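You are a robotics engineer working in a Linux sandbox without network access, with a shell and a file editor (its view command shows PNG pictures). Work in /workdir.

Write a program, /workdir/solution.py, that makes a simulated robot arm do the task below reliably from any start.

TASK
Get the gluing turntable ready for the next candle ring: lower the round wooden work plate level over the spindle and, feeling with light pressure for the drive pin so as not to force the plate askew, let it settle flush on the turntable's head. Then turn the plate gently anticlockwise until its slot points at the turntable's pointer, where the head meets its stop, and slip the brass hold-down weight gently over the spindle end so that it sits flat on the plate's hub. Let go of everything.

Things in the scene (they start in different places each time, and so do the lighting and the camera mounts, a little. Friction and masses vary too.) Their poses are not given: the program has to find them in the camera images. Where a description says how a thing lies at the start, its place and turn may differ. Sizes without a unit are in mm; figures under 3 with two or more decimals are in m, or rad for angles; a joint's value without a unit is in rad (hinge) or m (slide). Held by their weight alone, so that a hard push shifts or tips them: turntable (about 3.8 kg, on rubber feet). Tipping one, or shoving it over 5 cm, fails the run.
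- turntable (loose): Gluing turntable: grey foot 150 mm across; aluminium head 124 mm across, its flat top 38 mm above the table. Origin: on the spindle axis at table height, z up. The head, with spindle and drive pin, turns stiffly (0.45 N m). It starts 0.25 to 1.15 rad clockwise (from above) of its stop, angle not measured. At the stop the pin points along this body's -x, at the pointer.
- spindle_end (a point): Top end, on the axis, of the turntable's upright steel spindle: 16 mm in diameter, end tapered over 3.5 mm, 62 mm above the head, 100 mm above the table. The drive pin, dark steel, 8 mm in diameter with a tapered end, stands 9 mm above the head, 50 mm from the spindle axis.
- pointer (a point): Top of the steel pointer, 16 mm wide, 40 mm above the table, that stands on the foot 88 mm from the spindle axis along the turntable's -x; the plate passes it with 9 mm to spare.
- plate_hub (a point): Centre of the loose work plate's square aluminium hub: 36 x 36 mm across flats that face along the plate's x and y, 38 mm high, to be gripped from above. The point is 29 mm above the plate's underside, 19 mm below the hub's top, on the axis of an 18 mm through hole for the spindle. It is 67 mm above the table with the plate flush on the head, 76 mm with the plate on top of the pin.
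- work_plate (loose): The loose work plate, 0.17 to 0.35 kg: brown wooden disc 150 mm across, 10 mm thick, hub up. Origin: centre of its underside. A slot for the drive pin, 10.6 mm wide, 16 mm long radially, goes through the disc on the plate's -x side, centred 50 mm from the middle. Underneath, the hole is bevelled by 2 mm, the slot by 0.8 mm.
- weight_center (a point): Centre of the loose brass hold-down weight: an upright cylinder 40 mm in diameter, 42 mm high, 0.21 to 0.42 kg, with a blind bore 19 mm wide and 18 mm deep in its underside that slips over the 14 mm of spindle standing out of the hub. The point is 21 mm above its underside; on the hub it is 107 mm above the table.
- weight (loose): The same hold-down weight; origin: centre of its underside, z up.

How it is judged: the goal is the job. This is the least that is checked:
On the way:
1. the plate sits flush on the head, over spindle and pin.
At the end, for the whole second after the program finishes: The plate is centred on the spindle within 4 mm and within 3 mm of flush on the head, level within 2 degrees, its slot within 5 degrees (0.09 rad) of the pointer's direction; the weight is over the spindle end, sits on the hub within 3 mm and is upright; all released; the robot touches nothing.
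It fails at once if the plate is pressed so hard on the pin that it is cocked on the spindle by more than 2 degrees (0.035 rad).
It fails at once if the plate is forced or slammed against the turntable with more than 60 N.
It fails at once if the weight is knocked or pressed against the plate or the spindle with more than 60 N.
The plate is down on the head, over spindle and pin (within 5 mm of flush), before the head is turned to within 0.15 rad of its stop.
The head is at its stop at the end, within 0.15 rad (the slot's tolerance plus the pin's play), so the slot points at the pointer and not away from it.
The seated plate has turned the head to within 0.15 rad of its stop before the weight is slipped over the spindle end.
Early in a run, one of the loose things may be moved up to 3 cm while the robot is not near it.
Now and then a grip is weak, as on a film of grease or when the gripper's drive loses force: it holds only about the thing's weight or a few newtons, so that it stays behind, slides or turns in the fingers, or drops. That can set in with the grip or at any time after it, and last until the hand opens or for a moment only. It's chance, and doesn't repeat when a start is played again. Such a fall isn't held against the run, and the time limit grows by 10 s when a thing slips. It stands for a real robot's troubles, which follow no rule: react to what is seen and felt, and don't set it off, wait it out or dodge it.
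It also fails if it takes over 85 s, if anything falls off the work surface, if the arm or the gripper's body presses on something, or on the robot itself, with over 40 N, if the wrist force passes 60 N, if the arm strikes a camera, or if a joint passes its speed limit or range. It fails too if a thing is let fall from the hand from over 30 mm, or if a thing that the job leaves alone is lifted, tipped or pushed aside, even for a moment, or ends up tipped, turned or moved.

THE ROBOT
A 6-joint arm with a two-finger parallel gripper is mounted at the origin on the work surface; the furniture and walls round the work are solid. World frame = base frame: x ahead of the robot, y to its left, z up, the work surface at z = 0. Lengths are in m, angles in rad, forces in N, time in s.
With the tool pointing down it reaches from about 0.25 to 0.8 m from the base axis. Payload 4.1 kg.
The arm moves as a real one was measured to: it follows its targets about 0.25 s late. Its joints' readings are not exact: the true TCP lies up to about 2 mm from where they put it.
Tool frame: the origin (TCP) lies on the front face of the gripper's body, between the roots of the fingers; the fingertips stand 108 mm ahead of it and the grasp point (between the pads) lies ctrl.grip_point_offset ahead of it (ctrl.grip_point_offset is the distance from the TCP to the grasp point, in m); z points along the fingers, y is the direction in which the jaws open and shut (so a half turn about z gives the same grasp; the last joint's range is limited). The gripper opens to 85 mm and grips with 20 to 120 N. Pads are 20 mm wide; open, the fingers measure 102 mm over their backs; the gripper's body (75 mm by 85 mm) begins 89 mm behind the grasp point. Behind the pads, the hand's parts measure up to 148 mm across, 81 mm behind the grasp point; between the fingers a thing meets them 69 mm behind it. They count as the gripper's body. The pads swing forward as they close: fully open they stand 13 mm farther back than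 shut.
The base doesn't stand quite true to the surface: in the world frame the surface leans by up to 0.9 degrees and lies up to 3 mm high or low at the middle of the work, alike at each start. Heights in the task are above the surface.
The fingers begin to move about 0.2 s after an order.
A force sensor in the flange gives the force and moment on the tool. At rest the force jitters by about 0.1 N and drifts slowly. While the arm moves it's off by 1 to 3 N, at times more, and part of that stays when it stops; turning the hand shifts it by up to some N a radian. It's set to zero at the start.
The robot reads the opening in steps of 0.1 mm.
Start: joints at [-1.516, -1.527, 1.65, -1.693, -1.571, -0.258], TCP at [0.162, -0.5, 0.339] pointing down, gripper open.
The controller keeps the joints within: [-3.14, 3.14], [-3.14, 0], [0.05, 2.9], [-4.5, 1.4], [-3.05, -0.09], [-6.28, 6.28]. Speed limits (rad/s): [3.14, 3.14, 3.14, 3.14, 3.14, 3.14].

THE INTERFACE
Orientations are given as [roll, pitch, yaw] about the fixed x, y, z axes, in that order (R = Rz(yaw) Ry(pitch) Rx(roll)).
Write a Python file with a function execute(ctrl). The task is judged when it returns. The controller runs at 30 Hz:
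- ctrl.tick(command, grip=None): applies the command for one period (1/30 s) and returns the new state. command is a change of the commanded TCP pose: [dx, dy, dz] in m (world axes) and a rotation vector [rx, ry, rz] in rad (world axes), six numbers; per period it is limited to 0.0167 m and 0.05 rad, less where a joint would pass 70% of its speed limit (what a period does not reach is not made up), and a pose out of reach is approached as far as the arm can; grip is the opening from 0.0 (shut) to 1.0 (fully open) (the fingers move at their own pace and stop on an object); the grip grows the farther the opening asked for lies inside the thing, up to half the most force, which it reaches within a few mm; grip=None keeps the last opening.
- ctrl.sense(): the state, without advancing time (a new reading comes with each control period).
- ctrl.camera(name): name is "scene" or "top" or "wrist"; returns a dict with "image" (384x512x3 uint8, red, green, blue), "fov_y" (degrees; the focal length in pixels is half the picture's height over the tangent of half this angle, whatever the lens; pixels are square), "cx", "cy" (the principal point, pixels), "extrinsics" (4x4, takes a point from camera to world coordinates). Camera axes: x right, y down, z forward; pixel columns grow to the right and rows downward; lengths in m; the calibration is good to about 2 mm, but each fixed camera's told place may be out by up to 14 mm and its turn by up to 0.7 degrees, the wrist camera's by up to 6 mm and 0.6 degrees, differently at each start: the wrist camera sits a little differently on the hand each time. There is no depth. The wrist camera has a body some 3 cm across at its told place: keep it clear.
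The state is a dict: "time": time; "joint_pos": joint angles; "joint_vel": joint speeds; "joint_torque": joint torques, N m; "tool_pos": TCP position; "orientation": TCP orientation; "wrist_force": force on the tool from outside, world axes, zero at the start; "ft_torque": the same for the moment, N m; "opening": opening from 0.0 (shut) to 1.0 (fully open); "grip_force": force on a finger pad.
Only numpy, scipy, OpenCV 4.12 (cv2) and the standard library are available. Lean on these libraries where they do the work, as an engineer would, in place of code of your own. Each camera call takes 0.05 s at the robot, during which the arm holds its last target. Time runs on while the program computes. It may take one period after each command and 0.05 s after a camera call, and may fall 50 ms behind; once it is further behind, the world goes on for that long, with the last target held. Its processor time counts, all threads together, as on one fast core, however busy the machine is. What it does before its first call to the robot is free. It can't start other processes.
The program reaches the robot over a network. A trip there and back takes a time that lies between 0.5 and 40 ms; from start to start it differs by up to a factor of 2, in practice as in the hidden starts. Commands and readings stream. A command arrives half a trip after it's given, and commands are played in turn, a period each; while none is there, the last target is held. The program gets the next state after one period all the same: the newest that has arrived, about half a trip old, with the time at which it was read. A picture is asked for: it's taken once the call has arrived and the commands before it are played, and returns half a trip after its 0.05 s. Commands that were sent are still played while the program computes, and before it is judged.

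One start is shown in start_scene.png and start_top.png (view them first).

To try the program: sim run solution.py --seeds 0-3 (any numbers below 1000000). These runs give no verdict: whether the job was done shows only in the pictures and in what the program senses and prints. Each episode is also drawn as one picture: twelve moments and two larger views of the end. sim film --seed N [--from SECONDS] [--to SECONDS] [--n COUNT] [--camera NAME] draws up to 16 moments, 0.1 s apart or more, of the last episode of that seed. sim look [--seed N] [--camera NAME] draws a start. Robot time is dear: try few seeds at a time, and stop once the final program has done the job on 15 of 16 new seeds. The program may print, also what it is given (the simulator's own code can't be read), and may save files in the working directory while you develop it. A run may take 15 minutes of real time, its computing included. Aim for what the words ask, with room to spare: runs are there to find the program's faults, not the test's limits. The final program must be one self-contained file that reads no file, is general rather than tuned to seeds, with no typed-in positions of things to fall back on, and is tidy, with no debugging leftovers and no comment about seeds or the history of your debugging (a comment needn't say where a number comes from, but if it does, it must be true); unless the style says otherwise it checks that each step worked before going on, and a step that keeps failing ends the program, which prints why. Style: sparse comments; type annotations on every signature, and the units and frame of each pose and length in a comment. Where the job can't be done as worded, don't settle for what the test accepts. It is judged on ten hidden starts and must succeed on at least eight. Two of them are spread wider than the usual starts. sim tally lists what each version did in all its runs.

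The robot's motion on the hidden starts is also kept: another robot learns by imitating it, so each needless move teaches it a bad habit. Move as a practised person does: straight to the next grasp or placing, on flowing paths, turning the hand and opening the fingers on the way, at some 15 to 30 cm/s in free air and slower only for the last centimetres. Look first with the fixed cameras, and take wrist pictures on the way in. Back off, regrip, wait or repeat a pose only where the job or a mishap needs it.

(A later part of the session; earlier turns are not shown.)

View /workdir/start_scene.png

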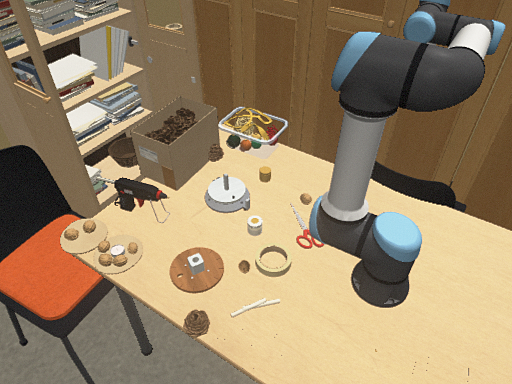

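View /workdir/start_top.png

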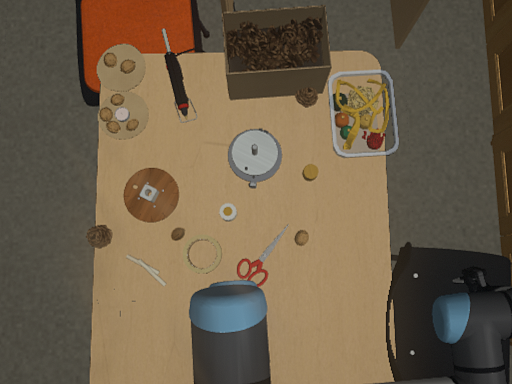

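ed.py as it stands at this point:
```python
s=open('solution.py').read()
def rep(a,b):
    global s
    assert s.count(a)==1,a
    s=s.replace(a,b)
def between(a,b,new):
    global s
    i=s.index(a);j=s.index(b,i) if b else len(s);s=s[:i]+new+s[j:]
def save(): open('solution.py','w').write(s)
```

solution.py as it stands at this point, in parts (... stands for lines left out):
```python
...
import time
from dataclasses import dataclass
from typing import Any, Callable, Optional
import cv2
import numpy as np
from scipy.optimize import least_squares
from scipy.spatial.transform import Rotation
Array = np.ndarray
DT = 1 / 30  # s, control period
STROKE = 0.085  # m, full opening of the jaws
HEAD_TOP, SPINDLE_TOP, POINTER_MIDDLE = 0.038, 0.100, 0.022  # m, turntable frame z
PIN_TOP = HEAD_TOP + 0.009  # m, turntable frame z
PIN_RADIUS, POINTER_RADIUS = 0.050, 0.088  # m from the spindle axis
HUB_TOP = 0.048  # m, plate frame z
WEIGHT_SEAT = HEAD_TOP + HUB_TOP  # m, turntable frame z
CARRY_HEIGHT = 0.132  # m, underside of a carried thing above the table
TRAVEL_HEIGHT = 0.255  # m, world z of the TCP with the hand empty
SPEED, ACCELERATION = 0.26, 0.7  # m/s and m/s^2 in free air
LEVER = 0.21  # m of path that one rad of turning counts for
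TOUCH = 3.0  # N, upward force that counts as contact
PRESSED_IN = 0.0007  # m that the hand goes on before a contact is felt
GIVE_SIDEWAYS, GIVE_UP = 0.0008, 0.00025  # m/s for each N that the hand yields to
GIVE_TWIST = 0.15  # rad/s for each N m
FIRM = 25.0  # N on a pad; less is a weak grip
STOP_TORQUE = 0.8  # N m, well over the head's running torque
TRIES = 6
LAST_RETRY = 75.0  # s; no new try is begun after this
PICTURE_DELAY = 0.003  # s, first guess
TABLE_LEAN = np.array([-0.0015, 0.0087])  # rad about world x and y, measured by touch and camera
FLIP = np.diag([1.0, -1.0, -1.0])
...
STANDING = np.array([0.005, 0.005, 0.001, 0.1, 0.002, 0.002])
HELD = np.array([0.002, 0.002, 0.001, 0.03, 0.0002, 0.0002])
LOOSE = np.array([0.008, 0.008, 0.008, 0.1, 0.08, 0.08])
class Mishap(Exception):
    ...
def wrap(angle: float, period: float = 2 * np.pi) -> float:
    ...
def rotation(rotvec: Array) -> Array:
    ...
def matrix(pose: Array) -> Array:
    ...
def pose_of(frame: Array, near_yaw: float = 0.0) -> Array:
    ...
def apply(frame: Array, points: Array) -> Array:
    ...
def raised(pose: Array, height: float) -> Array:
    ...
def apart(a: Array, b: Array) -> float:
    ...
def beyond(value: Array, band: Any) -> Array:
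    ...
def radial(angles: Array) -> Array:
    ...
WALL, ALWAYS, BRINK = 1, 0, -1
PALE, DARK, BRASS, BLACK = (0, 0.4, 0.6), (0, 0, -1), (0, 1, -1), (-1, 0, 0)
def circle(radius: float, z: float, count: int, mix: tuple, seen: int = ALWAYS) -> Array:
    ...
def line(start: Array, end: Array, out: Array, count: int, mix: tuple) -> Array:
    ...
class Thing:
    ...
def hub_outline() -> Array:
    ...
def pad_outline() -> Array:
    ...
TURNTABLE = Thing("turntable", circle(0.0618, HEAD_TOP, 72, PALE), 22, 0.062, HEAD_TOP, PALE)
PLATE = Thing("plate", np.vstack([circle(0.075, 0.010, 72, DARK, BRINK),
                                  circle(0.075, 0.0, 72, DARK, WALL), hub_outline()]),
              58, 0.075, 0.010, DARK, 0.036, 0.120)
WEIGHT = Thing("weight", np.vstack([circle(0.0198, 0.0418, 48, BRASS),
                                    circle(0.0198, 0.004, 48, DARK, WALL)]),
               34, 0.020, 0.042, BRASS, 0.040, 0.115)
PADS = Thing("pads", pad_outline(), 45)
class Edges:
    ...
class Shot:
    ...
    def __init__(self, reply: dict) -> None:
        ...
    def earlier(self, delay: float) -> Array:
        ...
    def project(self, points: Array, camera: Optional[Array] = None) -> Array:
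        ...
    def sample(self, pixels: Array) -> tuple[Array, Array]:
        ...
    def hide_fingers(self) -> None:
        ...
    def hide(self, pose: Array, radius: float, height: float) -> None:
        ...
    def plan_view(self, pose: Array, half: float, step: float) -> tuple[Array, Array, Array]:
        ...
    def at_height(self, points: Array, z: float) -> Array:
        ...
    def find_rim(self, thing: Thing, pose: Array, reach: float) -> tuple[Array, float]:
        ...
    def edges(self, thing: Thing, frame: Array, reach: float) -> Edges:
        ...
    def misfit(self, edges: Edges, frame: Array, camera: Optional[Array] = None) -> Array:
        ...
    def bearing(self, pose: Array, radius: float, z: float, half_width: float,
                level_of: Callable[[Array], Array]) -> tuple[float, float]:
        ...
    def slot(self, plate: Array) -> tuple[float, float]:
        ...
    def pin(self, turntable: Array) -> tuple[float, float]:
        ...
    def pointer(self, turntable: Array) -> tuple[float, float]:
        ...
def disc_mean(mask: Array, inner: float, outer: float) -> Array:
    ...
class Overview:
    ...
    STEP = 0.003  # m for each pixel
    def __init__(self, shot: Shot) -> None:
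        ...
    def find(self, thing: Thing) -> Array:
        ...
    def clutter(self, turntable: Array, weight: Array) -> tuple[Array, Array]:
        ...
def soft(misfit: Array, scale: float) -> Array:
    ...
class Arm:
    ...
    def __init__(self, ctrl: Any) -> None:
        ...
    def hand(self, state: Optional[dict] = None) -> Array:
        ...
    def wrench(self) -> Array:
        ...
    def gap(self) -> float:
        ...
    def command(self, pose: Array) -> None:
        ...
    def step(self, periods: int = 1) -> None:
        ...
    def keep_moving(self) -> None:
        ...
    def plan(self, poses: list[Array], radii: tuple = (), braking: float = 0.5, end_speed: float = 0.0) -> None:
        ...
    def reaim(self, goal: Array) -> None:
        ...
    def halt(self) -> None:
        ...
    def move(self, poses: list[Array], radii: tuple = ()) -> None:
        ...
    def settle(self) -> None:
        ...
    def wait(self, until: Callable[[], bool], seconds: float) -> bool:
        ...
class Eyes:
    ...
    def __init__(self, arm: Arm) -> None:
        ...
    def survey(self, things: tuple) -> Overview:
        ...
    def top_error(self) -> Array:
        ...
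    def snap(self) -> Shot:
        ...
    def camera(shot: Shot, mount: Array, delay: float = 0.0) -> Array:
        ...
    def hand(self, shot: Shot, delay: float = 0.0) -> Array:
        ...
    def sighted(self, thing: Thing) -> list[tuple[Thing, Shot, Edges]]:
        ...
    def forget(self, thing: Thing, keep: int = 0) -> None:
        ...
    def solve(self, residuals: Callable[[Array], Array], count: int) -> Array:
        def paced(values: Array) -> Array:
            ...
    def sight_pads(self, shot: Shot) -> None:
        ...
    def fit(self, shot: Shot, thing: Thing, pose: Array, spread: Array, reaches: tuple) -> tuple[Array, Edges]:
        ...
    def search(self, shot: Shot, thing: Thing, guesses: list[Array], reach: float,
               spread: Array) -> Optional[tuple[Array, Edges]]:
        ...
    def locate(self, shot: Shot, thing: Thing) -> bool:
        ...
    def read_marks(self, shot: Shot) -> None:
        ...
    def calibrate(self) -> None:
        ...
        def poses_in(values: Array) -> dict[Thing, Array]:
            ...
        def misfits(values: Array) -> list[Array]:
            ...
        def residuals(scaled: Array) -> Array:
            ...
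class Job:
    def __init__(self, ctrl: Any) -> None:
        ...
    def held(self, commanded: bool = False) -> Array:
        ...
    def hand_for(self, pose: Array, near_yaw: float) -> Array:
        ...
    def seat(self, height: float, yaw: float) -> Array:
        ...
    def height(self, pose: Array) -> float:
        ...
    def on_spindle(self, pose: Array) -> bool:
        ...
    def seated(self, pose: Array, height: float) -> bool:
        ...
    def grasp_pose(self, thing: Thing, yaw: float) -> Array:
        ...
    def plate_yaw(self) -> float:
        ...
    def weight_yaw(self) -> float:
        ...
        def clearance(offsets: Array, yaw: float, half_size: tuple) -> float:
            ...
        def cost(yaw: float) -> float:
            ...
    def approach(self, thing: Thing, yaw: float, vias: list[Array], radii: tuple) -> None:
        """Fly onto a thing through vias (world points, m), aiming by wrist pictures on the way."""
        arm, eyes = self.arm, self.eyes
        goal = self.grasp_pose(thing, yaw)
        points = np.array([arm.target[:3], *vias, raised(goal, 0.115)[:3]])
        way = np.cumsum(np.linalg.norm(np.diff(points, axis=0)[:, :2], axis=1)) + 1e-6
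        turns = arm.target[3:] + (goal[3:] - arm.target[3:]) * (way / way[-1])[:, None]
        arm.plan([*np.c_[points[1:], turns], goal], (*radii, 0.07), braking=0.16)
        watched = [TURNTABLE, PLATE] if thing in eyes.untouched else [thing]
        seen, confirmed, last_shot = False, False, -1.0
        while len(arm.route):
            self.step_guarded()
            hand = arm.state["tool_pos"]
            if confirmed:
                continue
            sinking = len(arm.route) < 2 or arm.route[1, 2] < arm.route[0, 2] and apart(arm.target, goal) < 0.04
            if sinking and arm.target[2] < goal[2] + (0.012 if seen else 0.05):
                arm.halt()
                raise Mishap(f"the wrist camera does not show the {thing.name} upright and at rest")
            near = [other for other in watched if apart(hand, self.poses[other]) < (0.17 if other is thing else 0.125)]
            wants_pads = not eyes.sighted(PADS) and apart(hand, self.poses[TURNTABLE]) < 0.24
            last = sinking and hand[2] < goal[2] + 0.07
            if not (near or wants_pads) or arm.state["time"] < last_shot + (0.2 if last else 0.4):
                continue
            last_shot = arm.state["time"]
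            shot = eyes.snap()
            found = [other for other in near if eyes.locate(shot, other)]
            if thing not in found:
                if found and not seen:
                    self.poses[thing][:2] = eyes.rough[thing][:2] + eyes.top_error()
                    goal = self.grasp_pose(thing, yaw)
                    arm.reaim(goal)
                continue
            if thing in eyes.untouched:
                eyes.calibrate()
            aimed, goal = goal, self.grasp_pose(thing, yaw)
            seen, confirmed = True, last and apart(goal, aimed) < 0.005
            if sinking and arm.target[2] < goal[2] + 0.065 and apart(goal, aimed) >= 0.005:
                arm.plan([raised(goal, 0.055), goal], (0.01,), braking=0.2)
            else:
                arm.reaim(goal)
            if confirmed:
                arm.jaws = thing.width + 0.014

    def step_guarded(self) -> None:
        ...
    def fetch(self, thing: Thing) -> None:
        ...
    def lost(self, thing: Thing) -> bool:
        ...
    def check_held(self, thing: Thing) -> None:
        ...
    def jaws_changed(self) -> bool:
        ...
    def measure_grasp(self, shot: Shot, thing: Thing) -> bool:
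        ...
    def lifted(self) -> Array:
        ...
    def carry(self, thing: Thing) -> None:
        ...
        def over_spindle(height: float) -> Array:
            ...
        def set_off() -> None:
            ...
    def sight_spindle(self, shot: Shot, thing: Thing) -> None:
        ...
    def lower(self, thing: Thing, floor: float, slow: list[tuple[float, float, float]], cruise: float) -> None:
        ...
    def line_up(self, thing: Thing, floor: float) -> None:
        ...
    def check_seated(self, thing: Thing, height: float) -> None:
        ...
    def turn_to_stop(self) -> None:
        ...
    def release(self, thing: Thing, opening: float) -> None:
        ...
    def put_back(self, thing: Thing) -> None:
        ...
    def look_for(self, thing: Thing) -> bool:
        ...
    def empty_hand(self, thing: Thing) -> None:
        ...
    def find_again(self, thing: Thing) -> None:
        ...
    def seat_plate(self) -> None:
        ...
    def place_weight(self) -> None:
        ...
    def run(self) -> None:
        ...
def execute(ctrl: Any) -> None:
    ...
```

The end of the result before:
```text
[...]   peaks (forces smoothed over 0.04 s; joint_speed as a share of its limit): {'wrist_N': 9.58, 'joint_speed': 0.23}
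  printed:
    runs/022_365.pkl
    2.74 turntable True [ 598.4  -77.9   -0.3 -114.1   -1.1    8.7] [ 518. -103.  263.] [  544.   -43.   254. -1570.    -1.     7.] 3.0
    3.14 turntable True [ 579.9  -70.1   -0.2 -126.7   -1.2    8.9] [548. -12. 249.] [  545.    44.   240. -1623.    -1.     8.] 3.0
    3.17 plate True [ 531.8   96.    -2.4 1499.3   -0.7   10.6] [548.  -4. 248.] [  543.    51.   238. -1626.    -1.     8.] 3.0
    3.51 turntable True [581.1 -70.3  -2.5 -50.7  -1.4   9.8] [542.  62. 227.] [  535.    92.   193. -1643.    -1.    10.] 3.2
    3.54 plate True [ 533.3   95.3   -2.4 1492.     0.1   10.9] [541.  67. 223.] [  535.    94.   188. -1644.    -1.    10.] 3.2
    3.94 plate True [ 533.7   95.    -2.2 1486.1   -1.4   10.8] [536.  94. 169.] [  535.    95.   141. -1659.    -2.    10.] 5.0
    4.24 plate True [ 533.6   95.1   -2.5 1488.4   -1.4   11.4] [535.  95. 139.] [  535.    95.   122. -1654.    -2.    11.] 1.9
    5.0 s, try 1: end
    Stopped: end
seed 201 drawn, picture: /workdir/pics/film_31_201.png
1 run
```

```bash
cd /workdir && python3 - <<'E'
from ed import *
between('''            if sinking and arm.target[2] < goal[2] + (0.012 if seen''','''            last_shot = arm.state["time"]
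''','''            above = hand[2] - goal[2]  # m, world z
            overdue = sinking and arm.target[2] < goal[2] + (0.012 if seen else 0.05)
            last = overdue or sinking and above < 0.07
            near = [other for other in watched if apart(hand, self.poses[other]) < (0.17 if other is thing else 0.125)]
            wants_pads = not eyes.sighted(PADS) and apart(hand, self.poses[TURNTABLE]) < 0.24
            if overdue:
                arm.halt()
            elif not (near or wants_pads) or arm.state["time"] < last_shot + (0.2 if last else 0.4):
                continue
            elif seen and sinking and not last and above < 0.095:  # would hold up the last picture
                continue
''')
rep('''            if thing not in found:
''','''            if thing not in found:
                if overdue:
                    raise Mishap(f"the wrist camera does not show the {thing.name} upright and at rest")
''')
save()
E
sed -n '/def approach/,/def step_guarded/p' solution.py; sim run solution.py --seeds 201,204,205,206 || sim run solution.py --seeds 204-207
```

```text
    def approach(self, thing: Thing, yaw: float, vias: list[Array], radii: tuple) -> None:
        """Fly onto a thing through vias (world points, m), aiming by wrist pictures on the way."""
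        arm, eyes = self.arm, self.eyes
        goal = self.grasp_pose(thing, yaw)
        points = np.array([arm.target[:3], *vias, raised(goal, 0.115)[:3]])
        way = np.cumsum(np.linalg.norm(np.diff(points, axis=0)[:, :2], axis=1)) + 1e-6
        turns = arm.target[3:] + (goal[3:] - arm.target[3:]) * (way / way[-1])[:, None]
        arm.plan([*np.c_[points[1:], turns], goal], (*radii, 0.07), braking=0.16)
        watched = [TURNTABLE, PLATE] if thing in eyes.untouched else [thing]
        seen, confirmed, last_shot = False, False, -1.0
        while len(arm.route):
            self.step_guarded()
            hand = arm.state["tool_pos"]
            if confirmed:
                continue
            sinking = len(arm.route) < 2 or arm.route[1, 2] < arm.route[0, 2] and apart(arm.target, goal) < 0.04
            above = hand[2] - goal[2]  # m, world z
            overdue = sinking and arm.target[2] < goal[2] + (0.012 if seen else 0.05)
            last = overdue or sinking and above < 0.07
            near = [other for other in watched if apart(hand, self.poses[other]) < (0.17 if other is thing else 0.125)]
            wants_pads = not eyes.sighted(PADS) and apart(hand, self.poses[TURNTABLE]) < 0.24
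            if overdue:
                arm.halt()
            elif not (near or wants_pads) or arm.state["time"] < last_shot + (0.2 if last else 0.4):
                continue
            elif seen and sinking and not last and above < 0.095:  # would hold up the last picture
                continue
            last_shot = arm.state["time"]
            shot = eyes.snap()
            found = [other for other in near if eyes.locate(shot, other)]
            if thing not in found:
                if overdue:
                    raise Mishap(f"the wrist camera does not show the {thing.name} upright and at rest")
                if found and not seen:
                    self.poses[thing][:2] = eyes.rough[thing][:2] + eyes.top_error()
                    goal = self.grasp_pose(thing, yaw)
                    arm.reaim(goal)
                continue
            if thing in eyes.untouched:
                eyes.calibrate()
            aimed, goal = goal, self.grasp_pose(thing, yaw)
            seen, confirmed = True, last and apart(goal, aimed) < 0.005
            if sinking and arm.target[2] < goal[2] + 0.065 and apart(goal, aimed) >= 0.005:
                arm.plan([raised(goal, 0.055), goal], (0.01,), braking=0.2)
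            else:
                arm.reaim(goal)
            if confirmed:
                arm.jaws = thing.width + 0.014

    def step_guarded(self) -> None:
seed 201: ran (22.86 s)
  peaks (forces smoothed over 0.04 s; joint_speed as a share of its limit): {'wrist_N': 10.3, 'joint_speed': 0.52}
  printed:
    Done: the plate is seated and at its stop, and the weight is on the hub
seed 204: ran (27.19 s)
  peaks (forces smoothed over 0.04 s; joint_speed as a share of its limit): {'wrist_N': 11.45, 'joint_speed': 0.48}
  printed:
    Done: the plate is seated and at its stop, and the weight is on the hub
seed 205: ran (24.59 s)
  peaks (forces smoothed over 0.04 s; joint_speed as a share of its limit): {'wrist_N': 13.65, 'joint_speed': 0.28}
  printed:
    Done: the plate is seated and at its stop, and the weight is on the hub
seed 206: ran (23.27 s)
  peaks (forces smoothed over 0.04 s; joint_speed as a share of its limit): {'wrist_N': 14.64, 'joint_speed': 0.41}
  printed:
    Done: the plate is seated and at its stop, and the weight is on the hub
seed 201 drawn, picture: /workdir/pics/film_35_201.png
seed 204 drawn, picture: /workdir/pics/film_35_204.png
seed 205 drawn, picture: /workdir/pics/film_35_205.png
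seed 206 drawn, picture: /workdir/pics/film_35_206.png
4 run
```

```bash
cd /workdir && sim run solution.py --seeds 207-210; sim run solution.py --seeds 211-213
```

```text
seed 207: ran (25.27 s)
  peaks (forces smoothed over 0.04 s; joint_speed as a share of its limit): {'wrist_N': 9.8, 'joint_speed': 0.49}
  printed:
    Done: the plate is seated and at its stop, and the weight is on the hub
seed 208: ran (23.31 s)
  peaks (forces smoothed over 0.04 s; joint_speed as a share of its limit): {'wrist_N': 14.65, 'joint_speed': 0.22}
  printed:
    Done: the plate is seated and at its stop, and the weight is on the hub
seed 209: ran (26.35 s)
  peaks (forces smoothed over 0.04 s; joint_speed as a share of its limit): {'wrist_N': 11.1, 'joint_speed': 0.27}
  printed:
    Done: the plate is seated and at its stop, and the weight is on the hub
seed 210: ran (27.63 s)
  peaks (forces smoothed over 0.04 s; joint_speed as a share of its limit): {'wrist_N': 14.1, 'joint_speed': 0.38}
  printed:
    Done: the plate is seated and at its stop, and the weight is on the hub
seed 207 drawn, picture: /workdir/pics/film_39_207.png
seed 208 drawn, picture: /workdir/pics/film_39_208.png
seed 209 drawn, picture: /workdir/pics/film_39_209.png
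seed 210 drawn, picture: /workdir/pics/film_39_210.png
4 run
seed 211: ran (25.16 s)
  peaks (forces smoothed over 0.04 s; joint_speed as a share of its limit): {'wrist_N': 12.91, 'joint_speed': 0.4}
  printed:
    Done: the plate is seated and at its stop, and the weight is on the hub
seed 212: stopped at 10.47 s: the force at the wrist passed 60 N (10.47 s, 0.2 s of it while the program computed)
  peaks (forces smoothed over 0.04 s; joint_speed as a share of its limit): {'wrist_N': 67.89, 'joint_speed': 0.45}
  printed:
    5.8 s, try 1: the grip on the plate is weak
seed 213: ran (27.87 s, 0.08 s of it while the program computed)
  peaks (forces smoothed over 0.04 s; joint_speed as a share of its limit): {'wrist_N': 12.91, 'joint_speed': 0.48}
  printed:
    18.2 s, try 1: the grip on the weight is weak
    Done: the plate is seated and at its stop, and the weight is on the hub
seed 211 drawn, picture: /workdir/pics/film_42_211.png
seed 212 drawn, picture: /workdir/pics/film_42_212.png
seed 213 drawn, picture: /workdir/pics/film_42_213.png
3 run
```

```bash
cd /workdir && sim film --seed 212 --from 4.5 --to 10.47 --n 16 --camera wrist; sim film --seed 212 --from 4.5 --to 10.47 --n 16 --camera scene
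```

View /workdir/pics/film_42_212.png

```text
picture: /workdir/pics/part_4_212.png
picture: /workdir/pics/part_5_212.png
```

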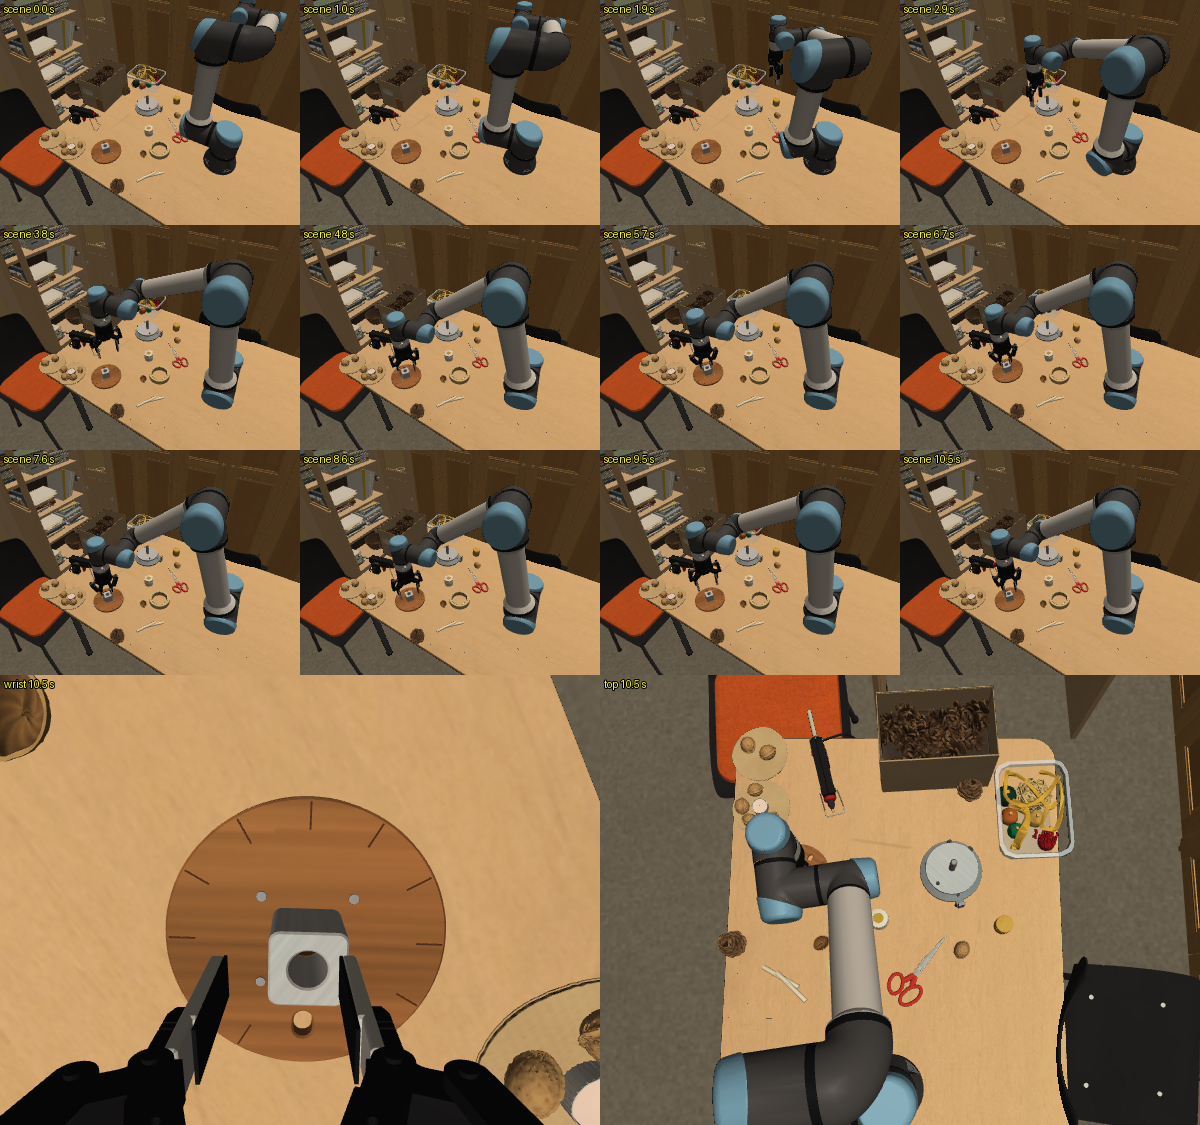

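View /workdir/pics/part_4_212.png

View /workdir/pics/part_5_212.png

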